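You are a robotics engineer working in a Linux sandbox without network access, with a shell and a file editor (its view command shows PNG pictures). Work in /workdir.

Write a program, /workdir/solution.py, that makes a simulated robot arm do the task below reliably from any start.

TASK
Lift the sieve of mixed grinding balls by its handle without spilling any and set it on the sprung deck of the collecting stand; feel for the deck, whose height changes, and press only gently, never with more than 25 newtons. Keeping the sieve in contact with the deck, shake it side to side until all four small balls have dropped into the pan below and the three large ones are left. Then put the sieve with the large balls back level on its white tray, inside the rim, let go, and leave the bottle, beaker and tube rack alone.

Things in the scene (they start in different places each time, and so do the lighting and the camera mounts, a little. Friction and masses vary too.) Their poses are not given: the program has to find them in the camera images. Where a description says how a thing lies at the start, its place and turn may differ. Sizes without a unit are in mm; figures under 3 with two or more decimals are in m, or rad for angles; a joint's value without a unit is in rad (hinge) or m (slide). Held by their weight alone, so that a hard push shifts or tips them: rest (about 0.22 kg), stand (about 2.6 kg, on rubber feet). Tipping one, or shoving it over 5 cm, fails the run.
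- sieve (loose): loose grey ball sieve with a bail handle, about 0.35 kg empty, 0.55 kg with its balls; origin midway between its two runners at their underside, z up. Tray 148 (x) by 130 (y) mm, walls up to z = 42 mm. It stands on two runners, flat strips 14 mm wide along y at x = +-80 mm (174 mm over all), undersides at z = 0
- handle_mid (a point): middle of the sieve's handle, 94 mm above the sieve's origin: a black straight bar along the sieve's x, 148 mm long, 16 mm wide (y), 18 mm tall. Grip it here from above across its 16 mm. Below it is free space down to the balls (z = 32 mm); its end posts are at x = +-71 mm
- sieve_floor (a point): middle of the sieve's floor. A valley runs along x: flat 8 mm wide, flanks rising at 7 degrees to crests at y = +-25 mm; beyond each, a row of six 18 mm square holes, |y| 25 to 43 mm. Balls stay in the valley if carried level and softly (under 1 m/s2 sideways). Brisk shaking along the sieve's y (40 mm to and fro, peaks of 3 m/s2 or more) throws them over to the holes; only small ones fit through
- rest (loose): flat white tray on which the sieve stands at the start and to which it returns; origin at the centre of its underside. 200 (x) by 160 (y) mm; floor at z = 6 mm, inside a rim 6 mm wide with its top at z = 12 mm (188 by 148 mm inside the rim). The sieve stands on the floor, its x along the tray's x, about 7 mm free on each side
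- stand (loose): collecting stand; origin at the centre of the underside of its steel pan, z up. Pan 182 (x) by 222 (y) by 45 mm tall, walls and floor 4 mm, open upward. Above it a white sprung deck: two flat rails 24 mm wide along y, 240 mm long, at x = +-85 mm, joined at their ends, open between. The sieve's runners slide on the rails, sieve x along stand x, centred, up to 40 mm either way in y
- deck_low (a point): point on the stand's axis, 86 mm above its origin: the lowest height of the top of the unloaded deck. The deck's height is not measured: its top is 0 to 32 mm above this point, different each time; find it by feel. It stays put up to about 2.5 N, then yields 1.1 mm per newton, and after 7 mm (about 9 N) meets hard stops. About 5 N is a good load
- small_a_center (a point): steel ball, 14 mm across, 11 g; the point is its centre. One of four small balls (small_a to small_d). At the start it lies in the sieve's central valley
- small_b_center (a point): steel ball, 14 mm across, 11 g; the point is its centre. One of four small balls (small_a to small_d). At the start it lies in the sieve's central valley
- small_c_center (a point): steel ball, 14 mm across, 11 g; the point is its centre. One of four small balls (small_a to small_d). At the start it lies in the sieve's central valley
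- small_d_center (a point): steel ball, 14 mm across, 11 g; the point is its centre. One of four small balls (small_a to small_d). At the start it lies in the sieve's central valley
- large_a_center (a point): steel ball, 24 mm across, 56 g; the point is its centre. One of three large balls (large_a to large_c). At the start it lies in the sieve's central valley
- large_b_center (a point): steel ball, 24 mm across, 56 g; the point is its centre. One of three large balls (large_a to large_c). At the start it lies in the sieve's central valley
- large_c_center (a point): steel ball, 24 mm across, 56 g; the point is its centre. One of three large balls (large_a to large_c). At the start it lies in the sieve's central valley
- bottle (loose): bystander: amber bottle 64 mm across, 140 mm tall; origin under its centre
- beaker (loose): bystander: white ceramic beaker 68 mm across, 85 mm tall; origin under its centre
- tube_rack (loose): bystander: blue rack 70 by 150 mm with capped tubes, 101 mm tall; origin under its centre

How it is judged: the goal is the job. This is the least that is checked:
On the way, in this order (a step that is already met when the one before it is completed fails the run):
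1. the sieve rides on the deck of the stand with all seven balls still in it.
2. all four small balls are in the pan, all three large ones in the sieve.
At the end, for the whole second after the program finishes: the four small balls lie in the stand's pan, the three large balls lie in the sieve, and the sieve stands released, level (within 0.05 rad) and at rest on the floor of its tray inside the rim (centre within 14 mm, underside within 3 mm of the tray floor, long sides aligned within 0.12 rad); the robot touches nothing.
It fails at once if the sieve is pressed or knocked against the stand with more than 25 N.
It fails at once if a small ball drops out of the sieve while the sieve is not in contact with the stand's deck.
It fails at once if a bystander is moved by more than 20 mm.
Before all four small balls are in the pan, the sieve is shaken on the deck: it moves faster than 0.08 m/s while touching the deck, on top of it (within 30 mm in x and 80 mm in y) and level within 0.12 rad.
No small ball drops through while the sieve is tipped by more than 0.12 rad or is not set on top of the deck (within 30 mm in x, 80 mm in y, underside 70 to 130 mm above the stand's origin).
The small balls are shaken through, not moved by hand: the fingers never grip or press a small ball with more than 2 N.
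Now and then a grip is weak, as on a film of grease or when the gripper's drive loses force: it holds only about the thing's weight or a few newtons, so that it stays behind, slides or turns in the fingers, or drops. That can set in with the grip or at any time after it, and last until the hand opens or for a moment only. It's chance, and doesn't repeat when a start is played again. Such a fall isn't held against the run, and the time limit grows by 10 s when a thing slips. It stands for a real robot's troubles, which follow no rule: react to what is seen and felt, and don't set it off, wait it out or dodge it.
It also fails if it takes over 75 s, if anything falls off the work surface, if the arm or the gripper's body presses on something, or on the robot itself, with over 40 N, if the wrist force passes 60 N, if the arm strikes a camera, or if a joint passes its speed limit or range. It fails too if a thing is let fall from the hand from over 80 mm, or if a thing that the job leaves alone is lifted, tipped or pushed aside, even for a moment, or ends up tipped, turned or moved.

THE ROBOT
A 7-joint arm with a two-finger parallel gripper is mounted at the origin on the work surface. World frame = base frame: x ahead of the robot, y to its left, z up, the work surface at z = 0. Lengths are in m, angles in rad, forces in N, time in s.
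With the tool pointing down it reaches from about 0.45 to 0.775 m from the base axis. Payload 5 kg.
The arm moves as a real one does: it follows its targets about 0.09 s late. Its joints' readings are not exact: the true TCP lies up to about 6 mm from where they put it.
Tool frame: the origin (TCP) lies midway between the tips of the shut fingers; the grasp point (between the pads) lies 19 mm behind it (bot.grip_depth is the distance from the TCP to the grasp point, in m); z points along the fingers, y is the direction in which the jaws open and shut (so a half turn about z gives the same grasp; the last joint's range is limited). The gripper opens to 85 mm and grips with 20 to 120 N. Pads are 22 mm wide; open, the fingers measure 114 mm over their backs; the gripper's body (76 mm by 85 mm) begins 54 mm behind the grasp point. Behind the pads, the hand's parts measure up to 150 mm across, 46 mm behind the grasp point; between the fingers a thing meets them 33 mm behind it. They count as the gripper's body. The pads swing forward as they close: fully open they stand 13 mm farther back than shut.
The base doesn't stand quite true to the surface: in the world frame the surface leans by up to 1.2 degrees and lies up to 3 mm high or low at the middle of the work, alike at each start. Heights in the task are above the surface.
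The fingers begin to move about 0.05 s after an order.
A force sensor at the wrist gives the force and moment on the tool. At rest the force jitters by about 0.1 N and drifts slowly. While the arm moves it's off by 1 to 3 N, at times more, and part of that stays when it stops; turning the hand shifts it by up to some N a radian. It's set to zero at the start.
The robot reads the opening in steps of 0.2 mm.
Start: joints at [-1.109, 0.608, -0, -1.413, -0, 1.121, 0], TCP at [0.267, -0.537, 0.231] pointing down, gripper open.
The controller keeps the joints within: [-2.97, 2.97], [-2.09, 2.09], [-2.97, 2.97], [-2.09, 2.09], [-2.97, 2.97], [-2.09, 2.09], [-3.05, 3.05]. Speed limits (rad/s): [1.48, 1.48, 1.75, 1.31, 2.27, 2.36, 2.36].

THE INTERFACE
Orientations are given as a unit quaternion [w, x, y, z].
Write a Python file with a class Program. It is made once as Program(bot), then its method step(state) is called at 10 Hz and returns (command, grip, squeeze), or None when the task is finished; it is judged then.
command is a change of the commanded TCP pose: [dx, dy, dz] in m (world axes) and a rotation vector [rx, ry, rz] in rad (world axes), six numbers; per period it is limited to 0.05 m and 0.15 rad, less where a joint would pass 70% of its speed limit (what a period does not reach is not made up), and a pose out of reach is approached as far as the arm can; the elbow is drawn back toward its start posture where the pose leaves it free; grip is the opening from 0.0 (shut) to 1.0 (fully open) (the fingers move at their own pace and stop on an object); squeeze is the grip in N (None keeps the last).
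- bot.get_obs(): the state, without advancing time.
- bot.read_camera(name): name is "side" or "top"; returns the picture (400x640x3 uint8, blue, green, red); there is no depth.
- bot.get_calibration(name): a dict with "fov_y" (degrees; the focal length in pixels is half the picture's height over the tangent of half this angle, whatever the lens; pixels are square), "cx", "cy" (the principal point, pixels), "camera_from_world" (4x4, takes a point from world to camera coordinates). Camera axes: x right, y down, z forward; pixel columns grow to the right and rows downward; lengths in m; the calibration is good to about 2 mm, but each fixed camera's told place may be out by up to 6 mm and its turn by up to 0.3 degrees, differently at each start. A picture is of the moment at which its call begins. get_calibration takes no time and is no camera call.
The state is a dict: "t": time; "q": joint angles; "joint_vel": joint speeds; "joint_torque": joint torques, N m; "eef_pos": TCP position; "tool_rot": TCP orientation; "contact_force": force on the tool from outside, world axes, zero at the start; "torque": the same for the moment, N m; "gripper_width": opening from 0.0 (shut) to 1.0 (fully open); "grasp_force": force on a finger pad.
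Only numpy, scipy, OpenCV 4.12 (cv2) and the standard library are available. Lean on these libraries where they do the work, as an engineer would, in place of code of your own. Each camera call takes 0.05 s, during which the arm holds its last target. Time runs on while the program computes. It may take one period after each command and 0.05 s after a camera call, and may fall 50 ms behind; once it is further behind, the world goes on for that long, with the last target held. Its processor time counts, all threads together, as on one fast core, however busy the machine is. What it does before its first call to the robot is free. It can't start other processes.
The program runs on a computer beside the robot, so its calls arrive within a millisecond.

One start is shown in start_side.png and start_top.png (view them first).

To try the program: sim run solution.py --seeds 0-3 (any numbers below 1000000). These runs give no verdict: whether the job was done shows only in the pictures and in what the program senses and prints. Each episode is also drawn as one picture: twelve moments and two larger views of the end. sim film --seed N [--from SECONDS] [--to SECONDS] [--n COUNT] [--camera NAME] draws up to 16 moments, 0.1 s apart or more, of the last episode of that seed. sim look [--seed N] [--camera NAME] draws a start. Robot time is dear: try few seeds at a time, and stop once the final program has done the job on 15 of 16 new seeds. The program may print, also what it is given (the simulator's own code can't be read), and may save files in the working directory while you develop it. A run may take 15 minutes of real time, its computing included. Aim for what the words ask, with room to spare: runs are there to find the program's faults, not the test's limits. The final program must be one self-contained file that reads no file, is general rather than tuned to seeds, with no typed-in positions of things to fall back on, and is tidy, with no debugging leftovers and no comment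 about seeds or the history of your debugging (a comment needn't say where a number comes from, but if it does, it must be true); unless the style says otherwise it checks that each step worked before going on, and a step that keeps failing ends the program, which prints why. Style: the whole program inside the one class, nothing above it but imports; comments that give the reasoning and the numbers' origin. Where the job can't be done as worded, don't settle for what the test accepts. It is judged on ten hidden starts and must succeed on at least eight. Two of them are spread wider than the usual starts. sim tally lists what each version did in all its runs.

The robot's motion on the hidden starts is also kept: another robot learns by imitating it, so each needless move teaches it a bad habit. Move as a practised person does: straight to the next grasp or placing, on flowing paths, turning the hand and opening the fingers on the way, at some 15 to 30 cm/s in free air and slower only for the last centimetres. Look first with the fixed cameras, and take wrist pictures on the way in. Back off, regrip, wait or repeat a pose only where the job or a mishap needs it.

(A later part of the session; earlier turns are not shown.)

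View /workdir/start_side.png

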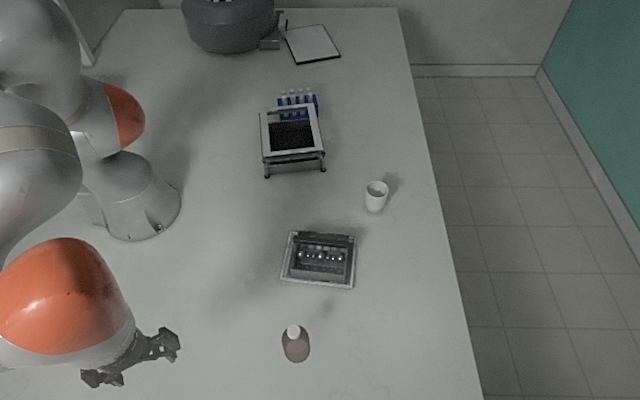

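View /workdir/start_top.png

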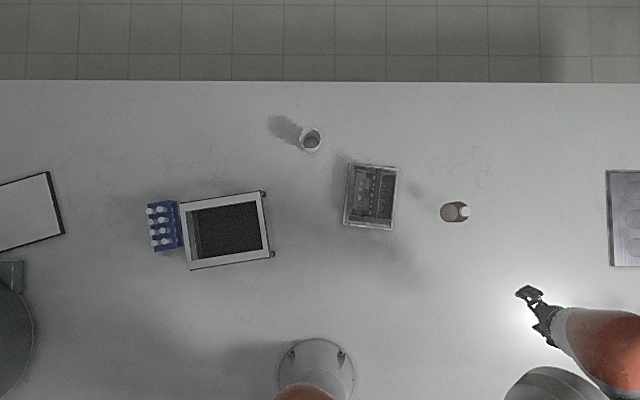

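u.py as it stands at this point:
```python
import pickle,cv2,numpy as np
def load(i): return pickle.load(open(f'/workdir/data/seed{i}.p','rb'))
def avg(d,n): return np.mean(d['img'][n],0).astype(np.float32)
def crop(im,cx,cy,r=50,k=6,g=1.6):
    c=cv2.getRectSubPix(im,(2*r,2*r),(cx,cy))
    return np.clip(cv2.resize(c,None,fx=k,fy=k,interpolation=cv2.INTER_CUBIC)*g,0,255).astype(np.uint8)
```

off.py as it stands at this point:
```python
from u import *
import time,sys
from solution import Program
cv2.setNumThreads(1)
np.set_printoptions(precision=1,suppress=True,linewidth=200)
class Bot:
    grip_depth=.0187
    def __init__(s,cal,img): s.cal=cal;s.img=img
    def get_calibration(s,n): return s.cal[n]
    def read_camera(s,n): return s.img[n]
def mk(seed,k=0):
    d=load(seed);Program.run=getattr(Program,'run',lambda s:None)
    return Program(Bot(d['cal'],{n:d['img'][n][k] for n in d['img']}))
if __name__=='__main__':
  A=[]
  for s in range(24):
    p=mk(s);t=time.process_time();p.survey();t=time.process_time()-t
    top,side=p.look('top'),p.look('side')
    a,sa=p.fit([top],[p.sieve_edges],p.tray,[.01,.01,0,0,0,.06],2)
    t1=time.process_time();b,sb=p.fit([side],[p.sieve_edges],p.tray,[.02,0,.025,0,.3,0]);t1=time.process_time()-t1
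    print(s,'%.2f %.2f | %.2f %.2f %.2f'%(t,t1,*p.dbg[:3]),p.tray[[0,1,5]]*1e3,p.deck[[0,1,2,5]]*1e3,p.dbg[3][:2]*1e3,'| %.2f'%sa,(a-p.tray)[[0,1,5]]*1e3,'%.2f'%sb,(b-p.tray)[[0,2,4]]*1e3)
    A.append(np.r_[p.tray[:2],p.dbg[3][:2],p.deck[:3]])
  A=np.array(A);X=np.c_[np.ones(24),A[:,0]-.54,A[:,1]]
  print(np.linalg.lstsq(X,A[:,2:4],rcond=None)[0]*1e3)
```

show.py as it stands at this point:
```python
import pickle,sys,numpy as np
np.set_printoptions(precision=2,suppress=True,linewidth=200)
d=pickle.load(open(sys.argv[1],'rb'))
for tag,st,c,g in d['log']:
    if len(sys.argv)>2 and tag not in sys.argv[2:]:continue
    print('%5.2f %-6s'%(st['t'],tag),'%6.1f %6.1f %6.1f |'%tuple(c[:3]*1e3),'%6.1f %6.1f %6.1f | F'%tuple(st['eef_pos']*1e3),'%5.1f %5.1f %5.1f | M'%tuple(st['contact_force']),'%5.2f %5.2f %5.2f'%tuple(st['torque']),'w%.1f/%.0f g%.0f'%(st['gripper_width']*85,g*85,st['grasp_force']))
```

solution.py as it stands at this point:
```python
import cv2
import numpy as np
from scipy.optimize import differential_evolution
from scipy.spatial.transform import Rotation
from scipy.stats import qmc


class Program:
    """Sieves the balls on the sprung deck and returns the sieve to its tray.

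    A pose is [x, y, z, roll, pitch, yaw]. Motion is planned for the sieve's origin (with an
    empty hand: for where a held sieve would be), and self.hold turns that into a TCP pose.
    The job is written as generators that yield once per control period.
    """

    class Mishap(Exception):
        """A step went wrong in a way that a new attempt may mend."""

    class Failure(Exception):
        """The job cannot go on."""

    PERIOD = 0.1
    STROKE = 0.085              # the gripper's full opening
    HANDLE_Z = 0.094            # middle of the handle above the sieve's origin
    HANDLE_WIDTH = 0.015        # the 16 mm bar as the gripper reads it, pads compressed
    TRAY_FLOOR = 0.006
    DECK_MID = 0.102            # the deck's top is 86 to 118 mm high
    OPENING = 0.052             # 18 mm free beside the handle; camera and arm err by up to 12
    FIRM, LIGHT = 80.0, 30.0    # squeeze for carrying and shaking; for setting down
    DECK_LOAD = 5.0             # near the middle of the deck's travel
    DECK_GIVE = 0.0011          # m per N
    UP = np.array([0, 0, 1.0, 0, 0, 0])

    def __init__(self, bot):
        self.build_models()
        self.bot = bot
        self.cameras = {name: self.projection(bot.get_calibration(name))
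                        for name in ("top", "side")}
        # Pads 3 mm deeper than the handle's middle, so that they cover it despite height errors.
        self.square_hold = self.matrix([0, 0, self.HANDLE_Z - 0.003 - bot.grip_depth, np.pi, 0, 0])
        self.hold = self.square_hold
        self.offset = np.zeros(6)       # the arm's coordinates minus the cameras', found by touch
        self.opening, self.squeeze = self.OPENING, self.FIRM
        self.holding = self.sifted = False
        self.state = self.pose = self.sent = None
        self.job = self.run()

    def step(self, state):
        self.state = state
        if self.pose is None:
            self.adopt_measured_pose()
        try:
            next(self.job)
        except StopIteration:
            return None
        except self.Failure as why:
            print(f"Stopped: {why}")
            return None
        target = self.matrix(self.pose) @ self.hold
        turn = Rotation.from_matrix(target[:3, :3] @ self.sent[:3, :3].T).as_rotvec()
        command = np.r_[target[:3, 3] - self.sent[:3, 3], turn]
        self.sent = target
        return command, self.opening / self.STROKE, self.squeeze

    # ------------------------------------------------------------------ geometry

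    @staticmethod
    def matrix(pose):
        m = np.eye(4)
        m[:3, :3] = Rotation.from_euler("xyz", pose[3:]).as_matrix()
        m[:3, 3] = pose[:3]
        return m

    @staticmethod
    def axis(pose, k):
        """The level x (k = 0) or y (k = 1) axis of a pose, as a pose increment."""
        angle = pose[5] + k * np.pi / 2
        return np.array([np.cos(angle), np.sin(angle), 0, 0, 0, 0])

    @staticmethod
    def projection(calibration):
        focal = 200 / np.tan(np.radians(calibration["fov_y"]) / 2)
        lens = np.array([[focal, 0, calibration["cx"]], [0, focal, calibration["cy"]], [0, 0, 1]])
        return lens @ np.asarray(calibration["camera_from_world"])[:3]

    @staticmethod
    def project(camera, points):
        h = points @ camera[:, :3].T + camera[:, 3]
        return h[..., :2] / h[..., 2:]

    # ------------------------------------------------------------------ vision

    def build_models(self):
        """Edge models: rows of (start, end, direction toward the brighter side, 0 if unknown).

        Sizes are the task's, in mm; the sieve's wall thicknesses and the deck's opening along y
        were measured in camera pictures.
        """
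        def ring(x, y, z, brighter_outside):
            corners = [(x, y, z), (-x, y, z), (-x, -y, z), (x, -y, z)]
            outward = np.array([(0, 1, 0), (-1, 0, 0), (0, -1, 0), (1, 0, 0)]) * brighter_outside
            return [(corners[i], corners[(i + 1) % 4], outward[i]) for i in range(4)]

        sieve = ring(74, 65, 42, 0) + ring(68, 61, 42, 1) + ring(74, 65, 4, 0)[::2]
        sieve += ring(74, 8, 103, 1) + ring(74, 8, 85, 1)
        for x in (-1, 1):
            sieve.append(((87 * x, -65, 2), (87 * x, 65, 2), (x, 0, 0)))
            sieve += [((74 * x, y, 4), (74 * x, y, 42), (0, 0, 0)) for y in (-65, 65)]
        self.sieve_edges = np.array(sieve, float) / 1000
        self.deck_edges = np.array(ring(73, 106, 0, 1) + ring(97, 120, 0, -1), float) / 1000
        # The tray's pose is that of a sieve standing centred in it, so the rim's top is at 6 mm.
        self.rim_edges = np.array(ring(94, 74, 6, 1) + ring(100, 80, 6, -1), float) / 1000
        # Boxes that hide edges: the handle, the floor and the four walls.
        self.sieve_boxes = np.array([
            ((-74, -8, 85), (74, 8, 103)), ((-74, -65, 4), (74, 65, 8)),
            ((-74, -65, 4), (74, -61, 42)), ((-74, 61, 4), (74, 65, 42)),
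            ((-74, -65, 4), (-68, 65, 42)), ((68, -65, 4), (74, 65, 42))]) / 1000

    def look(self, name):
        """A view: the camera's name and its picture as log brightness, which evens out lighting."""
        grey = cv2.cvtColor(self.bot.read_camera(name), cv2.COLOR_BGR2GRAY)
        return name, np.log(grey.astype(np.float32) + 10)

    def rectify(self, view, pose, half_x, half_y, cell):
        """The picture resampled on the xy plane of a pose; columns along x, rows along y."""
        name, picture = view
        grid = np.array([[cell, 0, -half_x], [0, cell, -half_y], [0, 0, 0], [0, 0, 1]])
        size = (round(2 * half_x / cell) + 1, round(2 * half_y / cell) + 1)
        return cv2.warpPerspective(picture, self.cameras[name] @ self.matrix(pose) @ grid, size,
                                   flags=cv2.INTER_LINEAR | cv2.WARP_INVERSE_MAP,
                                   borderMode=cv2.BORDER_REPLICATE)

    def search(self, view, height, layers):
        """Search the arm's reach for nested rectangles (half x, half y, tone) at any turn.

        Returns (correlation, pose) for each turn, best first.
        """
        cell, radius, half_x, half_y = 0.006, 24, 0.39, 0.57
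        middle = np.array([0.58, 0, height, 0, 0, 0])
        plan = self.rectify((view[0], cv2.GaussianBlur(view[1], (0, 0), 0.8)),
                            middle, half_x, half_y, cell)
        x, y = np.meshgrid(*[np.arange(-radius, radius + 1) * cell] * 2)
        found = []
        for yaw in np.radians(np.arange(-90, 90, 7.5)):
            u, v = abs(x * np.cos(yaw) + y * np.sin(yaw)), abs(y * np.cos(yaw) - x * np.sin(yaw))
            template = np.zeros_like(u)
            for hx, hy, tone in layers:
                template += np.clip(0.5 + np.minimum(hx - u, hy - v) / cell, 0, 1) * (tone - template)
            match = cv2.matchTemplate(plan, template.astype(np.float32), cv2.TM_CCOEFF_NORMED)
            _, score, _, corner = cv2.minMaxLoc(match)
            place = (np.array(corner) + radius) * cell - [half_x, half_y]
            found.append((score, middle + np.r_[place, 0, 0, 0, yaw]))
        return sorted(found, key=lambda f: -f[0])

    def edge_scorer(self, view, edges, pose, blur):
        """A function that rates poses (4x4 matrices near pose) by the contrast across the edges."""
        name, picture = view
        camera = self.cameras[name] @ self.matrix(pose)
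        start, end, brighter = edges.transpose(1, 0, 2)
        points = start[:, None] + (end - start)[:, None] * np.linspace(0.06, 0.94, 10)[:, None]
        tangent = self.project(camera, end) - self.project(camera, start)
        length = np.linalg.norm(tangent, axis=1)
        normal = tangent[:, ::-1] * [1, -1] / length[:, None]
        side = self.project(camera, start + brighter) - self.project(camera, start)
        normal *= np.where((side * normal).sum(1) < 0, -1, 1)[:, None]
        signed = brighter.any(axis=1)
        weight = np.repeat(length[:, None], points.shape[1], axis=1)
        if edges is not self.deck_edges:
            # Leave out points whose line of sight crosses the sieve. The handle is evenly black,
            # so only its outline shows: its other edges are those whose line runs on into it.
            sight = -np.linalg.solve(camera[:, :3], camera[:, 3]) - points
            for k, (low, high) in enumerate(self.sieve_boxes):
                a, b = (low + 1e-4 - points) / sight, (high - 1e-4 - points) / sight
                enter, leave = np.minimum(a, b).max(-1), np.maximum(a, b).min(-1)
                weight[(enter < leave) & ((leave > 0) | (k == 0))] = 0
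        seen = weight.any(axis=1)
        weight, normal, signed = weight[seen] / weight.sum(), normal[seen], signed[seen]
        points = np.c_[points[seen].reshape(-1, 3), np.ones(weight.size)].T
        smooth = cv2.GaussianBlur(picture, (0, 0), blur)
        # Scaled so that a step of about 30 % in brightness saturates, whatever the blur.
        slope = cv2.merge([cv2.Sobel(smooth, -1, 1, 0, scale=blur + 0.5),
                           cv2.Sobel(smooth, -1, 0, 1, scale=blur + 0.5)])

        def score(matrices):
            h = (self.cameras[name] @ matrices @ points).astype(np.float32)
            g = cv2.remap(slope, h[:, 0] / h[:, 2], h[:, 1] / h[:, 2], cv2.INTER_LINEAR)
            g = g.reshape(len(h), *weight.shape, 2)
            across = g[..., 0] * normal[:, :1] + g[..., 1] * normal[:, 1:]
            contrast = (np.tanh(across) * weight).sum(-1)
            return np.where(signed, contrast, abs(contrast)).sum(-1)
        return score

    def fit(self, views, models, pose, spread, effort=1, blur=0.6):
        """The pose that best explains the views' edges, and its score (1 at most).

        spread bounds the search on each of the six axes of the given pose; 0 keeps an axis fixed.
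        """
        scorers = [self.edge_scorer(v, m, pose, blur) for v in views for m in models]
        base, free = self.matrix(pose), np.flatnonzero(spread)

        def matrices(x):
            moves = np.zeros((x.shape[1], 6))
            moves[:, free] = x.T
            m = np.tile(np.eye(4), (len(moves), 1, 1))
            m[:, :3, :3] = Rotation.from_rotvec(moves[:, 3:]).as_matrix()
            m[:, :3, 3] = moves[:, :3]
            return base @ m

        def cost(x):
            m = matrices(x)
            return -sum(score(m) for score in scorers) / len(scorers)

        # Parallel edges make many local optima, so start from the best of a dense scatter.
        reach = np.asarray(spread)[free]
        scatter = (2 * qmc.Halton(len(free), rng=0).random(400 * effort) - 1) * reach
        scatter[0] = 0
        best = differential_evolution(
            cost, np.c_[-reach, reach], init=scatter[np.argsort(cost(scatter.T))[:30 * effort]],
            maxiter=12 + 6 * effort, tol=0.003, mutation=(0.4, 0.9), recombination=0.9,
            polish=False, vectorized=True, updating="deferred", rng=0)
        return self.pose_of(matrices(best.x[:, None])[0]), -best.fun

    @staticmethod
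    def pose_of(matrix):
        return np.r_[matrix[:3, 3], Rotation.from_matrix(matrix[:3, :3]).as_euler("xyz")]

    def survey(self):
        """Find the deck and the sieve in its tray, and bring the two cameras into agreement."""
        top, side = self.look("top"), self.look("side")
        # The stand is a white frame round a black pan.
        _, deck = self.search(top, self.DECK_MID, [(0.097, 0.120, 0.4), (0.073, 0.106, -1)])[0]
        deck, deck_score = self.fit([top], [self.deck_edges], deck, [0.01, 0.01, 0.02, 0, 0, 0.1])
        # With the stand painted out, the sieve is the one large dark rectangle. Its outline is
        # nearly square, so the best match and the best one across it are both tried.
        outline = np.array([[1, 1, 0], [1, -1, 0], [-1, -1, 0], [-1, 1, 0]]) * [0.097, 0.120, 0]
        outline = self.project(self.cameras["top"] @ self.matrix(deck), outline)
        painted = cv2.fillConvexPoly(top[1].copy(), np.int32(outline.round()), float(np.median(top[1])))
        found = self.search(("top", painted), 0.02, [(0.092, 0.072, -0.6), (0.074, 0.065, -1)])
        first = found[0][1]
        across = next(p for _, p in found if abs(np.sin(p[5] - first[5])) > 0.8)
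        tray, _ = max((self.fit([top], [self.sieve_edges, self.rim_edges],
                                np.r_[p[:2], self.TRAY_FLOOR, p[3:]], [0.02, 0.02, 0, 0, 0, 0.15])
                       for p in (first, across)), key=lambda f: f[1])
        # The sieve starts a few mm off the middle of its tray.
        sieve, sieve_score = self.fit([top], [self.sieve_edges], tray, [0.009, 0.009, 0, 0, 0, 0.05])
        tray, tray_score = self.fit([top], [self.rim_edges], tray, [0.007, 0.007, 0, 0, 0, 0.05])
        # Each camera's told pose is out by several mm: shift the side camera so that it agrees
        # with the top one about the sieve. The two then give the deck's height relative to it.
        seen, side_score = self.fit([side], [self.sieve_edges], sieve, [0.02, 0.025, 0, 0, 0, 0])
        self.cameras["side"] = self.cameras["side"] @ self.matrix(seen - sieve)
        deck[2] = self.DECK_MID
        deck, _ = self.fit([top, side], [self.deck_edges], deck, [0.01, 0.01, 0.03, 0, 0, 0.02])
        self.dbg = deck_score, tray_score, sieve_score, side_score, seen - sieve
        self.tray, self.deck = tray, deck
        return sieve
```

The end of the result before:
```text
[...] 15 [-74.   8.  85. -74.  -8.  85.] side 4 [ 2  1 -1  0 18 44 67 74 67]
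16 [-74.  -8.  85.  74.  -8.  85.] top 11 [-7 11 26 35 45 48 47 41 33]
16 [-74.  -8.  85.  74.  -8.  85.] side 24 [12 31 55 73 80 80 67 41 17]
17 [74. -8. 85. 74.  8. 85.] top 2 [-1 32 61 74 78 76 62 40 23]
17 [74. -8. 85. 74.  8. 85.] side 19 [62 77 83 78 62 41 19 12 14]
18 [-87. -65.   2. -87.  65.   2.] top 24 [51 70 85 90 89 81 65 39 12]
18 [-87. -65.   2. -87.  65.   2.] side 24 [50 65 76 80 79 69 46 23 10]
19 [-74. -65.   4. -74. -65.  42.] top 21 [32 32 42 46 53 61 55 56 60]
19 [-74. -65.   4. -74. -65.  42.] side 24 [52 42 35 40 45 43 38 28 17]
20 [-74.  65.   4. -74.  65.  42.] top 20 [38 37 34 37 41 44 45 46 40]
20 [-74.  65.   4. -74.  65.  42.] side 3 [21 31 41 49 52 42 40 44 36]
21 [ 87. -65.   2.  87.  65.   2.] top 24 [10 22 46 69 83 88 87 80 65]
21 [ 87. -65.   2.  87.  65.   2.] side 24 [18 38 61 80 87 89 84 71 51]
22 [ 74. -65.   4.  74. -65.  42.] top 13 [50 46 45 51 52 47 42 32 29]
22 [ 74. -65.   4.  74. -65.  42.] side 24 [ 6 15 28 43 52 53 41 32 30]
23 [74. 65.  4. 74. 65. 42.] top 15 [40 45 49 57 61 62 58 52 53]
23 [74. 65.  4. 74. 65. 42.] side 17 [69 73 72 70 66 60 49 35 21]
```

```bash
cd /workdir; cat > off4.py <<'E'
import sys,numpy as np,cv2,types
from u import *
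cv2.setNumThreads(1)
from off import Bot
np.set_printoptions(precision=1,suppress=True,linewidth=200)
src=open('solution.py').read()
D=[load(s) for s in range(24)]
def test(a):
    gain,outer,wy=a
    t=src.replace("np.tanh(across)","np.tanh(across*%g)"%gain).replace("ring(74, 65, 42, 0)",outer).replace("ring(68, 61, 42, 1)","ring(68, %g, 42, 1)"%wy)
    m=types.ModuleType('x');exec(t,m.__dict__);m.Program.run=lambda s:None;E=[];F=[]
    for d in D:
        p=m.Program(Bot(d['cal'],{n:d['img'][n][0] for n in d['img']}));sv=p.survey();side=p.look('side')
        r,sr=p.fit([side],[p.rim_edges],p.tray,[.009,.009,0,0,0,0]);E.append((r-p.tray)[:2]*1e3)
        b,_=p.fit([side],[p.sieve_edges],sv+[.007,0,.007,0,0,0],[.02,0,.025,0,.3,0]);F.append((b-sv)[[0,2,4]]*1e3)
    E=np.array(E);F=np.array(F);return f'{a} {E.mean(0)} {E.std(0)} {abs(E).max(0)} | {F.std(0)} {abs(F).max(0)}'
from multiprocessing import Pool
A=[(g,o,w) for g in(1,.5,.25) for o in("ring(74, 65, 42, 0)","ring(74, 65, 42, 1)","ring(74, 65, 42, 1)[:1]","ring(74, 65, 42, 1)[:2]+ring(74, 65, 42, 1)[3:]") for w in(61,62.5)]
for r in Pool(4).imap(test,A):print(r)
E
OMP_NUM_THREADS=1 python3 off4.py
```

```text
(1, 'ring(74, 65, 42, 0)', 61) [-0.5 -1.6] [1.6 2.7] [3.3 9. ] | [ 0.9  1.6 19.6] [ 2.7  3.3 44.5]
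(1, 'ring(74, 65, 42, 0)', 62.5) [-0.3 -0.7] [1.4 1.9] [3.1 4.6] | [ 1.1  2.  17.9] [ 2.9  6.5 40.5]
(1, 'ring(74, 65, 42, 1)', 61) [ 0.9 -1. ] [1.9 1.7] [4.2 4.5] | [ 0.7  1.6 20.5] [ 1.9  3.5 48.4]
(1, 'ring(74, 65, 42, 1)', 62.5) [ 0.6 -0.9] [1.8 2. ] [3.5 4.6] | [ 0.8  1.7 22. ] [ 2.1  3.5 53.5]
(1, 'ring(74, 65, 42, 1)[:1]', 61) [-0.4 -1.1] [1.6 2.5] [5.2 6.6] | [ 0.5  1.6 21.6] [ 2.   3.2 66.7]
(1, 'ring(74, 65, 42, 1)[:1]', 62.5) [-0.5 -0.8] [1.6 2.4] [5.3 7.1] | [ 0.4  1.7 17.8] [ 1.2  3.  50.6]
(1, 'ring(74, 65, 42, 1)[:2]+ring(74, 65, 42, 1)[3:]', 61) [ 0.8 -1.5] [2.  2.4] [4.3 6.3] | [ 0.9  1.6 21.3] [ 2.4  3.7 49.1]
(1, 'ring(74, 65, 42, 1)[:2]+ring(74, 65, 42, 1)[3:]', 62.5) [ 0.6 -1. ] [1.8 2.4] [4.  7.7] | [ 1.9  1.6 35.7] [  8.1   3.2 136.8]
(0.5, 'ring(74, 65, 42, 0)', 61) [-0.6 -0.8] [1.2 1.8] [2.7 5.9] | [ 0.4  1.6 15. ] [ 0.8  3.1 30.4]
(0.5, 'ring(74, 65, 42, 0)', 62.5) [-0.6 -0.7] [1.2 1.6] [2.5 3.6] | [ 0.5  1.8 17.5] [ 1.2  4.2 34.9]
(0.5, 'ring(74, 65, 42, 1)', 61) [ 0.5 -0.9] [1.4 1.5] [3.  3.4] | [ 0.4  1.6 16.8] [ 1.1  3.  32.8]
(0.5, 'ring(74, 65, 42, 1)', 62.5) [ 0.6 -1. ] [1.3 1.7] [2.7 4. ] | [ 0.5  1.8 19.4] [ 1.4  4.2 38.6]
(0.5, 'ring(74, 65, 42, 1)[:1]', 61) [-0.6 -1.1] [1.  1.6] [2.8 5. ] | [ 0.4  1.7 16.8] [ 1.5  3.4 51.7]
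(0.5, 'ring(74, 65, 42, 1)[:1]', 62.5) [-0.4 -0.3] [1.  1.8] [2.1 3.9] | [ 0.5  1.7 17.8] [ 1.4  3.5 47.6]
(0.5, 'ring(74, 65, 42, 1)[:2]+ring(74, 65, 42, 1)[3:]', 61) [ 0.7 -1.4] [1.5 1.7] [3.1 5.6] | [ 0.5  1.6 17.1] [ 1.5  3.5 40.7]
(0.5, 'ring(74, 65, 42, 1)[:2]+ring(74, 65, 42, 1)[3:]', 62.5) [ 0.7 -0.5] [1.6 1.8] [3.5 3.7] | [ 0.5  1.6 17.9] [ 1.4  3.5 36.6]
(0.25, 'ring(74, 65, 42, 0)', 61) [-0.5 -0.7] [1.  1.8] [2.3 5.5] | [ 0.4  1.6 12.6] [ 0.8  3.2 31.4]
(0.25, 'ring(74, 65, 42, 0)', 62.5) [-0.4 -0.5] [1.  1.6] [2.1 3.4] | [ 0.5  1.8 15.4] [ 1.4  4.  29.8]
(0.25, 'ring(74, 65, 42, 1)', 61) [ 0.  -0.6] [1.3 1.6] [3.  3.4] | [ 0.5  1.6 15.2] [ 2.   3.2 33.6]
(0.25, 'ring(74, 65, 42, 1)', 62.5) [ 0.  -0.8] [1.2 1.6] [2.7 3.4] | [ 0.7  1.9 16.4] [ 2.   4.6 39.1]
(0.25, 'ring(74, 65, 42, 1)[:1]', 61) [-0.6 -0.9] [1.  1.4] [2.4 3.5] | [ 0.5  1.5 15.7] [ 1.1  3.1 42.3]
(0.25, 'ring(74, 65, 42, 1)[:1]', 62.5) [-0.5 -0.2] [0.9 1.8] [1.9 4.3] | [ 0.4  1.6 14.4] [ 1.4  2.9 37.5]
(0.25, 'ring(74, 65, 42, 1)[:2]+ring(74, 65, 42, 1)[3:]', 61) [ 0.2 -1. ] [1.4 1.4] [3.5 3.6] | [ 0.5  1.7 16.7] [ 1.4  3.5 31.2]
(0.25, 'ring(74, 65, 42, 1)[:2]+ring(74, 65, 42, 1)[3:]', 62.5) [ 0.2 -0.5] [1.3 1.6] [3.1 4. ] | [ 0.5  1.7 18.1] [ 1.4  3.7 42.1]
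```

```bash
cd /workdir; python3 - <<'E'
s=open('solution.py').read()
s=s.replace("ring(68, 61, 42, 1)","ring(68, 62, 42, 1)").replace("(74, -61, 42)), ((-74, 61, 4)","(74, -62, 42)), ((-74, 62, 4)")
s=s.replace("""        # Scaled so that a step of about 30 % in brightness saturates, whatever the blur.
        slope = cv2.merge([cv2.Sobel(smooth, -1, 1, 0, scale=blur + 0.5),
                           cv2.Sobel(smooth, -1, 0, 1, scale=blur + 0.5)])
""","""        # The slope is about the step in log brightness, whatever the blur; tanh below keeps
        # glints and deep shadows from outvoting the other edges.
        slope = cv2.merge([cv2.Sobel(smooth, -1, dx, 1 - dx, scale=0.35 * (blur + 0.5))
                           for dx in (1, 0)])
""")
s=s.replace("""        self.dbg = deck_score, tray_score, sieve_score, side_score, seen - sieve
""","""        if min(deck_score, sieve_score, side_score) < self.GOOD_FIT or tray_score < self.GOOD_FIT / 2:
            return None
""")
s=s.replace("    UP = np.array","    HOVER = 0.018               # feeling for a support begins this far above its expected height\n    GOOD_FIT = 0.15\n    UP = np.array")
s=s.replace("target = self.matrix(self.pose) @ self.hold","target = self.matrix(self.pose + self.offset) @ self.hold")
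s=s.replace("self.state = self.pose = self.sent = None","self.state = self.pose = self.sent = self.tray = self.deck = self.rest = None\n        self.empty_force = 0.0")
s+='''
    def valley_glints(self, view, sieve):
        """Strengths of the bright spots in the sieve's valley, strongest first."""
        # Small balls in the valley have their centres 15 mm above the sieve's origin.
        strip = self.rectify(view, sieve + 0.015 * self.UP, 0.074, 0.030, 0.002)
        spots = cv2.GaussianBlur(strip, (0, 0), 1.0) - cv2.GaussianBlur(strip, (0, 0), 2.5)
        spots -= np.median(spots[:, 6:-6], axis=1, keepdims=True).clip(0)
        peaks = spots == cv2.dilate(spots, np.ones((5, 5)))
        return np.sort((spots * peaks)[9:-9, 6:-6].ravel())[::-1]

    # ------------------------------------------------------------------ moving and feeling

    def measured_tcp(self):
        tcp = np.eye(4)
        tcp[:3, :3] = Rotation.from_quat(self.state["tool_rot"], scalar_first=True).as_matrix()
        tcp[:3, 3] = self.state["eef_pos"]
        return tcp

    def measured_pose(self):
        return self.pose_of(self.measured_tcp() @ np.linalg.inv(self.hold)) - self.offset

    def adopt_measured_pose(self):
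        """With the arm at rest: take its pose as the commanded one."""
        self.sent, self.pose = self.measured_tcp(), self.measured_pose()

    def width(self):
        return self.state["gripper_width"] * self.STROKE

    def lift_force(self):
        return self.state["contact_force"][2]

    def pause(self, periods):
        for _ in range(periods):
            yield

    def tick(self, force_limit=12.0):
        """One period of motion, watching for a lost sieve and for collisions."""
        yield
        if self.holding and self.width() < self.HANDLE_WIDTH / 2:
            self.holding = False
            raise self.Mishap("the sieve slipped out of the fingers")
        if np.linalg.norm(self.state["contact_force"]) > force_limit:
            self.pose = self.measured_pose() + 0.002 * self.UP
            raise self.Mishap("unexpected contact")

    def profile(self, distance, speed):
        """Share of a move done after each period: a steady speed between smooth ramps.

        The acceleration peaks at 2 * speed / ramp = 0.55 m/s2, half of what stirs the balls.
        """
        speed = min(speed, np.sqrt(0.275 * max(distance, 0.002)))
        ramp = np.hanning(int(np.ceil(speed / 0.275 / self.PERIOD)) + 2)[1:-1]
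        cruise = np.ones(int(np.ceil(max(distance, 1e-4) / speed / self.PERIOD)))
        done = np.cumsum(np.convolve(cruise, ramp))
        return done / done[-1]

    def path(self, goal, top):
        """Poses for each period: up to the height top, across and down, with rounded corners."""
        start = self.pose
        top = max(top, goal[2])
        rise, fall = max(top - start[2], 0), top - goal[2]
        shift = goal - start
        shift[2] = min(top - start[2], 0)
        # A turn counts as the way of a point 0.25 m out.
        way = max(np.linalg.norm(shift[:3]), 0.25 * np.linalg.norm(shift[3:]), 1e-6)
        up, across, down = self.profile(rise, 0.25), self.profile(way, 0.28), self.profile(fall, 0.25)
        # The corners are cut by no more than 10 mm sideways and 20 mm in height.
        near = min(0.010 / way, 0.1)
        across_at = down_at = 0
        if rise > 0.002:
            across_at = max(np.searchsorted(up, max(1 - 0.02 / rise, 0.6))
                            - np.searchsorted(across, near), 0)
        if fall > 0.002:
            down_at = max(across_at + np.searchsorted(across, 1 - near)
                          - np.searchsorted(down, min(0.02 / fall, 0.4)), 0)
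        phases = [(0, up), (across_at, across), (down_at, down)]
        periods = np.arange(max(at + len(p) for at, p in phases))
        up, across, down = (np.interp(periods - at, np.arange(len(p)), p, left=0) for at, p in phases)
        poses = start + np.outer(across, shift) + np.outer(rise * up - fall * down, self.UP)
        # Bow the path outward where the straight line passes too near the base.
        radius = np.linalg.norm(poses[:, :2], axis=1)
        bow = 4 * across * (1 - across)
        lack = (min(0.45, radius[0], radius[-1]) - 0.005 - radius) / np.maximum(bow, 0.05)
        poses[:, :2] *= (1 + max(lack.max(), 0) * bow / radius)[:, None]
        return poses

    def travel(self, goal, top=0.0):
        """Move to goal; a sieve that is being lifted must put its weight (about 5 N) on the hand."""
        unloaded = 0
        for self.pose in self.path(goal, top):
            yield from self.tick()
            if self.holding and self.rest is not None:
                lifted = self.measured_pose()[2] - self.rest[2]
                light = self.empty_force - self.lift_force() < 2.0
                unloaded = unloaded + 1 if light and 0.005 < lifted < 0.035 else 0
                if unloaded == 2:
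                    self.holding = False
                    raise self.Mishap("the sieve stayed behind")
                if lifted > 0.07:
                    self.rest = None

    def feel_down(self, slow_from, slowest, lowest):
        """Lower the sieve until something takes its weight; returns the force read in free air.

        The speed tapers off to slowest (m per period) at the height slow_from. The force is
        compared with its recent past, since the sensor's zero wanders.
        """
        readings = [self.lift_force()]
        while self.pose[2] > lowest:
            self.pose = self.pose - np.clip(0.3 * (self.pose[2] - slow_from), slowest, 0.004) * self.UP
            yield from self.tick(force_limit=30.0)
            free = np.median(readings[-10:])
            if self.lift_force() - free > 2.2:
                return free
            readings.append(self.lift_force())
        raise self.Mishap("no support felt under the sieve")

    # ------------------------------------------------------------------ the job

    def pick(self, sieve, first):
        """Bring the open hand to the handle and close on it without shoving the sieve."""
        far = np.linalg.norm((sieve - self.pose)[:2]) > 0.012
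        # At 0.1 the fingertips pass 30 mm over the bottle; 0.06 above a sieve, over its handle.
        yield from self.travel(sieve, max(0.10, sieve[2] + 0.06) if far else 0.0)
        yield from self.pause(1)
        self.squeeze, self.opening = self.FIRM, 0.044
        yield from self.pause(1)
        if np.linalg.norm((self.measured_pose() - self.pose)[:3]) > 0.004:
            self.adopt_measured_pose()
            raise self.Mishap("the hand did not reach the handle")
        self.empty_force, calm = self.lift_force(), np.array(self.state["torque"])
        # The first finger to touch shows as a moment about the handle's axis (0.2 m of lever,
        # 0.01 N m of noise); the gap that is left tells how far the hand is off centre.
        while self.opening > self.HANDLE_WIDTH:
            self.opening -= 0.004
            yield from self.tick(force_limit=30.0)
            moment = (self.state["torque"] - calm) @ self.axis(sieve, 0)[:3]
            if abs(moment) > 0.08:
                error = np.sign(moment) * max(self.width() - self.HANDLE_WIDTH, 0) / 2
                self.opening = self.width()
                shift = error * self.axis(sieve, 1)
                if first:
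                    self.offset = self.offset + shift
                else:
                    self.pose = self.pose + shift
                yield from self.pause(1 + (abs(error) > 0.004))
                break
        self.opening = 0.0
        for _ in range(8):
            yield from self.tick(force_limit=30.0)
            if self.state["grasp_force"] > 0.7 * self.FIRM:
                break
        self.rest = self.pose
        if abs(self.width() - self.HANDLE_WIDTH) > 0.004 or self.state["grasp_force"] < 0.5 * self.FIRM:
            raise self.Mishap("no firm grip on the handle")
        self.holding = True

    def check_hold(self):
        """Look whether the sieve has slid or turned in the fingers, and allow for it if so.

        The pads leave it free in its x, z and pitch only. Returns (slipped, view, pose seen).
        """
        expected = self.measured_pose()
        view = self.look("side")
        seen, score = self.fit([view], [self.sieve_edges], expected, [0.035, 0, 0.03, 0, 0.35, 0], 2)
        slip = np.linalg.inv(self.matrix(expected)) @ self.matrix(seen)
        slipped = score > self.GOOD_FIT and (abs(self.pose_of(slip)[[0, 2, 4]]) > [0.007, 0.009, 0.07]).any()
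        if slipped:
            print("The sieve has shifted in the fingers.")
            self.hold = np.linalg.inv(slip) @ self.hold
            self.pose = self.pose_of(self.matrix(self.pose + self.offset) @ slip) - self.offset
        return slipped, view, seen

    def carry(self, support):
        """Bring the sieve level to just above a support; returns the last view and pose seen."""
        hover = support + self.HOVER * self.UP
        hover[5] -= np.pi * np.round((hover[5] - self.pose[5]) / np.pi)
        far = np.linalg.norm((hover - self.pose)[:2]) > 0.04
        # 32 mm over the deck, and over the tube rack (101 mm) and the beaker.
        yield from self.travel(hover, max(self.deck[2], 0.101) + 0.032 if far else 0.0)
        self.rest = None
        for _ in range(3):
            slipped, view, seen = self.check_hold()
            if not slipped:
                break
            self.height_known = False
            yield from self.travel(hover)
        return view, seen

    def set_on_deck(self):
        view, seen = yield from self.carry(self.deck)
        self.glints = self.valley_glints(view, seen)
        for _ in range(3):
            # At 18 mm/s the arm stops within half of the deck's 7 mm of travel.
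            free = yield from self.feel_down(self.deck[2] + 0.006, 0.0018, self.deck[2] - 0.025)
            touch = self.measured_pose()[2]
            for _ in range(8):
                load, height = self.lift_force() - free, self.measured_pose()[2]
                if abs(load - self.DECK_LOAD) < 0.8 and abs(height - self.pose[2]) < 0.0007:
                    self.rest = self.pose
                    return
                if height < touch - 0.007:
                    break
                self.pose = self.pose + self.UP * (
                    height - self.pose[2] + np.clip(self.DECK_GIVE * (load - self.DECK_LOAD), -0.003, 0.001))
                yield from self.tick(force_limit=16.0)
            if self.lift_force() - free > 3.0:
                self.rest = self.pose
                return
        raise self.Mishap("the deck did not take the load")

    def on_deck(self):
        if self.rest is None:
            return False
        x, y, z, roll, pitch, yaw = self.pose_of(np.linalg.inv(self.matrix(self.deck)) @ self.matrix(self.rest))
        return abs(x) < 0.007 and abs(y) < 0.01 and abs(z) < 0.015 and max(abs(roll), abs(pitch), abs(np.sin(yaw))) < 0.05

    def sift(self):
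        """Shake the sieve on the deck until no ball is left in its valley."""
        for _ in range(5):
            # 2 Hz; the arm follows 26 mm of amplitude with about 20, which peaks at 3.2 m/s2.
            middle, count = self.pose, 25
            for i in range(1, count + 1):
                sway = 0.026 * min(1, i / 3, (count - i) / 3) * np.sin(2 * np.pi * i / 5)
                self.pose = middle + sway * self.axis(middle, 1)
                yield from self.tick(force_limit=20.0)
                if self.state["grasp_force"] < 0.3 * self.FIRM:
                    self.holding, self.pose = False, middle
                    raise self.Mishap("the grip weakened")
            yield from self.pause(3)
            if np.linalg.norm((self.measured_pose() - self.pose)[:3]) > 0.002:
                self.adopt_measured_pose()
            _, view, seen = self.check_hold()
            self.rest = self.pose
            if self.valley_glints(view, seen)[0] < 0.08:
                self.sifted = True
                return
        self.sifted = True
        print("Five rounds of shaking have not cleared the valley; putting the sieve back.")

    def set_on_tray(self):
        yield from self.carry(self.tray)
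        # The tray is rigid: a light squeeze lets the sieve settle flat and limits the force.
        self.squeeze = self.LIGHT
        doubt = 0.0 if self.height_known else 0.008
        yield from self.feel_down(self.tray[2] + doubt, 0.0004 if self.height_known else 0.0006,
                                  self.tray[2] - 0.02)
        self.rest = self.pose = self.measured_pose()
        self.holding, self.opening = False, self.OPENING
        yield from self.pause(2)
        yield from self.travel(self.pose + 0.06 * self.UP)
        yield from self.pause(1)
        side = self.look("side")
        sieve, score = self.fit([side], [self.sieve_edges], self.tray, [0.025, 0.025, 0, 0, 0, 0.1])
        tray, _ = self.fit([side], [self.rim_edges], self.tray, [0.006, 0.006, 0, 0, 0, 0])
        off = self.pose_of(np.linalg.inv(self.matrix(tray)) @ self.matrix(sieve))
        # There are 7 mm free in x and 9 mm in y; any farther out, the sieve stands on the rim.
        if score < self.GOOD_FIT or abs(off[0]) > 0.0065 or abs(off[1]) > 0.0085:
            raise self.Mishap("the sieve does not stand inside the rim")

    def find_sieve(self):
        """Open the hand and find the sieve again after a mishap."""
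        self.opening = self.OPENING
        yield from self.pause(4)
        self.hold = self.square_hold
        self.adopt_measured_pose()
        if self.rest is not None:
            # It has not left its support, so its height is known and the side camera will do.
            sieve, score = self.fit([self.look("side")], [self.sieve_edges], self.rest,
                                    [0.025, 0.025, 0, 0, 0, 0.15], 2)
            if score > 2 * self.GOOD_FIT:
                return sieve
        # It fell. Swing the arm to the left, out of both cameras' view of the place.
        self.height_known = False
        place = np.r_[self.pose[:2], 0.06, 0, 0, self.pose[5]]
        aside = self.pose_of(self.matrix([0, 0, 0, 0, 0, 0.55]) @ self.matrix(place))
        aside[2], aside[5] = 0.19, place[5]
        yield from self.travel(aside)
        yield from self.pause(2)
        views = [self.look("top"), self.look("side")]
        self.tray, _ = self.fit(views, [self.rim_edges], self.tray, [0.02, 0.02, 0, 0, 0, 0.1], 2)
        sieve, _ = self.fit(views, [self.sieve_edges], place, [0.12, 0.12, 0.07, 0, 0, 0.4], 10, 1.5)
        sieve, score = self.fit(views, [self.sieve_edges], sieve, [0.02, 0.02, 0.02, 0.3, 0.3, 0.1], 5)
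        if score < self.GOOD_FIT:
            raise self.Failure("the sieve is not to be found upright")
        return sieve

    def run(self):
        self.height_known = True
        for _ in range(3):
            sieve = self.survey()
            if sieve is not None:
                break
        else:
            raise self.Failure("the sieve, its tray or the stand is not to be seen")
        self.rest = sieve
        for attempt in range(6):
            try:
                if not self.holding:
                    if attempt:
                        sieve = yield from self.find_sieve()
                    yield from self.pick(sieve, first=not attempt)
                if not self.sifted:
                    if not self.on_deck():
                        yield from self.set_on_deck()
                    yield from self.sift()
                yield from self.set_on_tray()
                return
            except self.Mishap as why:
                print(f"At {self.state['t']:.1f} s: {why}.")
        raise self.Failure("six attempts have gone wrong")
'''
s=s.replace("FIRM, LIGHT = 80.0, 30.0","FIRM, LIGHT = 80.0, 22.0")
open('solution.py','w').write(s)
E
cat > harness.txt <<'E'

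import pickle as _pk, time as _tm
_Base=Program
class Program(_Base):
    FAULT=None
    def __init__(s,bot):
        super().__init__(bot);s.log=[];s.pics=[];s.fits=[];s.gl=[];s.done=None;s.cal={n:bot.get_calibration(n) for n in('top','side')};s.job=s.wrap(s.job);s.fn=0
    def where(s):
        g=s.inner;n=[]
        while g is not None and hasattr(g,'gi_code'): n.append(g.gi_code.co_name);g=g.gi_yieldfrom
        return '/'.join(x for x in n[1:] if x!='tick')
    def wrap(s,job):
        s.inner=job
        try: yield from job
        except s.Failure as e: print('FAILURE',e)
        s.done=s.state['t'];s.holding=False;s.hold=s.square_hold;s.adopt_measured_pose()
        a=max(np.arctan2(p[1],p[0]) for p in(s.tray,s.deck))+.6
        if s.tray[1]<s.deck[1]: a=np.arctan2(s.tray[1],s.tray[0])-.62
        for s.pose in s.path(np.array([.58*np.cos(a),.58*np.sin(a),.2,0,0,s.pose[5]]),0): yield
        yield;yield
        s.end={n:[s.bot.read_camera(n) for _ in range(2)] for n in('top','side')}
    def look(s,n):
        v=super().look(n);s.pics.append((s.state['t'],n,v[1].astype(np.float16)));return v
    def fit(s,views,models,pose,spread,*a):
        r=super().fit(views,models,pose,spread,*a);s.fits.append((s.state['t'],[v[0] for v in views],len(models[0]),np.array(pose),r[0].copy(),r[1]));return r
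    def valley_glints(s,view,sieve):
        r=super().valley_glints(view,sieve);s.gl.append((s.state['t'],len(s.pics)-1,sieve.copy(),r[:9]));return r
    def step(s,st):
        r=super().step(st)
        if r is None:
            k='%08d'%int(abs(s.cal['top']['camera_from_world'][0,3]*1e9)%1e8);print('KEY',k,'done %.1f'%s.done)
            _pk.dump({a:getattr(s,a) for a in'log pics fits gl cal cameras tray deck offset end done'.split()},open(f'runs/{k}.p','wb'));return None
        w=s.where()
        if s.done is None: s.log.append((w,st,s.pose.copy(),s.measured_pose(),r[1],r[2]))
        if s.FAULT: r=s.FAULT(w,st,r)
        return r
E
cat > go.py <<'E'
import sys,subprocess,re,os
seeds=sys.argv[1];extra=open(sys.argv[2]).read() if len(sys.argv)>2 else ''
os.makedirs('runs',exist_ok=True)
open('dev.py','w').write(open('solution.py').read()+open('harness.txt').read()+extra)
t=subprocess.run(['sim','run','dev.py','--seeds',seeds],capture_output=True,text=True);t=t.stdout+t.stderr
for blk in re.split(r'(?m)^(?=seed \d+: )',t):
    m=re.match(r'seed (\d+)',blk);k=re.search(r'KEY (\d+)',blk)
    if m and k: os.rename(f'runs/{k[1]}.p',f'runs/r{m[1]}.p')
print('\n'.join(l.replace('(forces smoothed over 0.04 s; joint_speed as a share of its limit)','') for l in t.splitlines() if 'printed:' not in l and 'drawn' not in l))
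E
cat > show.py <<'E'
import pickle,sys,numpy as np
d=pickle.load(open(f'runs/r{sys.argv[1]}.p','rb'));a,b=float(sys.argv[2]),float(sys.argv[3])
for w,st,c,m,g,q in d['log']:
    if a<=st['t']<=b: print('%5.2f %-26s'%(st['t'],w[-26:]),'%6.1f %6.1f %6.1f |'%tuple(c[:3]*1e3),'%6.1f %6.1f %6.1f | F'%tuple(m[:3]*1e3),'%5.1f %5.1f %5.1f | M'%tuple(st['contact_force']),'%5.2f %5.2f'%tuple(st['torque'][:2]),'w%.1f/%.0f g%.0f'%(st['gripper_width']*85,g*85,st['grasp_force']))
E
cat > summ.py <<'E'
from u import *
import sys
from solution import Program as P
np.set_printoptions(precision=1,suppress=True,linewidth=200)
rows=[]
for s in sys.argv[1:]:
    d=pickle.load(open(f'runs/r{s}.p','rb'));L=d['log']
    sh=[l for l in L if l[0].startswith('sift')];fd=[l for l in L if l[0]=='set_on_deck/feel_down'];ft=[l for l in L if l[0]=='set_on_tray/feel_down']
    print('== seed',s,'T %.1f'%d['done'],'off',d['offset'][:2]*1e3,'start fits',np.array([f[5] for f in d['fits'] if f[0]==0])*100)
    if sh and fd:
        free=np.median([l[1]['contact_force'][2] for l in fd]);F=np.array([l[1]['contact_force'][2] for l in sh])-free
        print('   seat-deck %.1f load %.1f..%.1f mean %.1f'%((sh[0][2][2]-d['deck'][2])*1e3,F.min(),F.max(),F.mean()),'tray touch %.1f'%(ft[-1][3][2]*1e3-6) if ft else '','glints',[np.round(g[3][[0,1,2,3,6,7]]*100).astype(int).tolist() for g in d['gl']])
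    print('   ',' | '.join('t%.0f %.2f %s'%(f[0],f[5],((f[4]-f[3])*1e3)[[0,1,2,4]]) for f in d['fits'] if f[0]>0))
    C=d['cameras'];e={n:np.mean(d['end'][n],0).astype('f4') for n in C};g=lambda n:110/np.median(e[n])
    pr=lambda n,p,z:P.project(C[n],p[:3]+[0,0,z])
    r=[crop(e['top'],*pr('top',d['tray'],.03),40,4,g('top')*1.5),crop(e['side'],*pr('side',d['tray'],.03),40,4,g('side')*1.5),crop(e['top'],*pr('top',d['deck'],-.03),53,3,g('top')*1.7),crop(e['side'],*pr('side',d['deck'],-.03),53,3,g('side')*1.7)]
    for G in (d['gl'][:1]+d['gl'][1:2]+d['gl'][:1]*2)[:2]:
        im=np.exp(d['pics'][G[1]][2].astype('f4'))-10;r.append(crop(cv2.merge([im]*3),*pr('side',G[2],.03),40,4,g('side')*1.7))
    r=[cv2.resize(x,(320,320)) for x in r];r+=[r[0]*0]*(6-len(r));cv2.putText(r[0],s,(5,25),0,.8,(0,0,255),2);rows.append(np.hstack(r))
for i in range(0,len(rows),6): cv2.imwrite(f'z{i//6+1}.png',np.vstack(rows[i:i+6]))
E
python3 go.py 0-2; python3 summ.py 0 1 2
```

View /workdir/z1.png

```text
seed 0: ran (29.91 s, 0.06 s of it while the program computed)
  peaks : {'wrist_N': 9.24, 'joint_speed': 0.35}
    KEY 03748761 done 25.3
seed 1: stopped at 14.13 s: the force at the wrist passed 60 N (14.13 s, 0.05 s of it while the program computed)
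  peaks : {'wrist_N': 60.0, 'joint_speed': 0.38}
    The sieve has shifted in the fingers.
    At 14.1 s: unexpected contact.
seed 2: ran (22.15 s, 0.05 s of it while the program computed)
  peaks : {'wrist_N': 8.94, 'joint_speed': 0.4}
    KEY 16601205 done 17.5
3 run
== seed 0 T 25.3 off [-1.6 -6.5] start fits [72.2 30.7 12.4 50.3 39.  53.4 65.8]
   seat-deck -3.0 load 3.5..6.5 mean 5.2 tray touch 0.9 glints [[56, 53, 52, 51, 37, 27], [8, 7, 6, 6, 4, 3], [8, 7, 7, 5, 3, 3], [8, 8, 6, 6, 3, 1], [7, 6, 6, 6, 3, 2]]
    t8 0.53 [ 1.1  0.1 -3.8  0.1] | t12 0.47 [ 0.6  0.1 -3.6  8.9] | t15 0.47 [ 1.2  0.1 -3.8  5.9] | t18 0.48 [ 1.4  0.2 -3.4  3.1] | t20 0.47 [ 0.7  0.1 -3.7  3.2] | t23 0.44 [-1.2  0.3 -0.7 17.4] | t25 0.45 [-0.4 -0.6  0.   0. ] | t25 0.22 [-0.2 -0.3  0.   0. ]
Traceback (most recent call last):
  File "/workdir/summ.py", line 7, in <module>
    d=pickle.load(open(f'runs/r{s}.p','rb'));L=d['log']
                  ~~~~^^^^^^^^^^^^^^^^^^^^^
FileNotFoundError: [Errno 2] No such file or directory: 'runs/r1.p'
```

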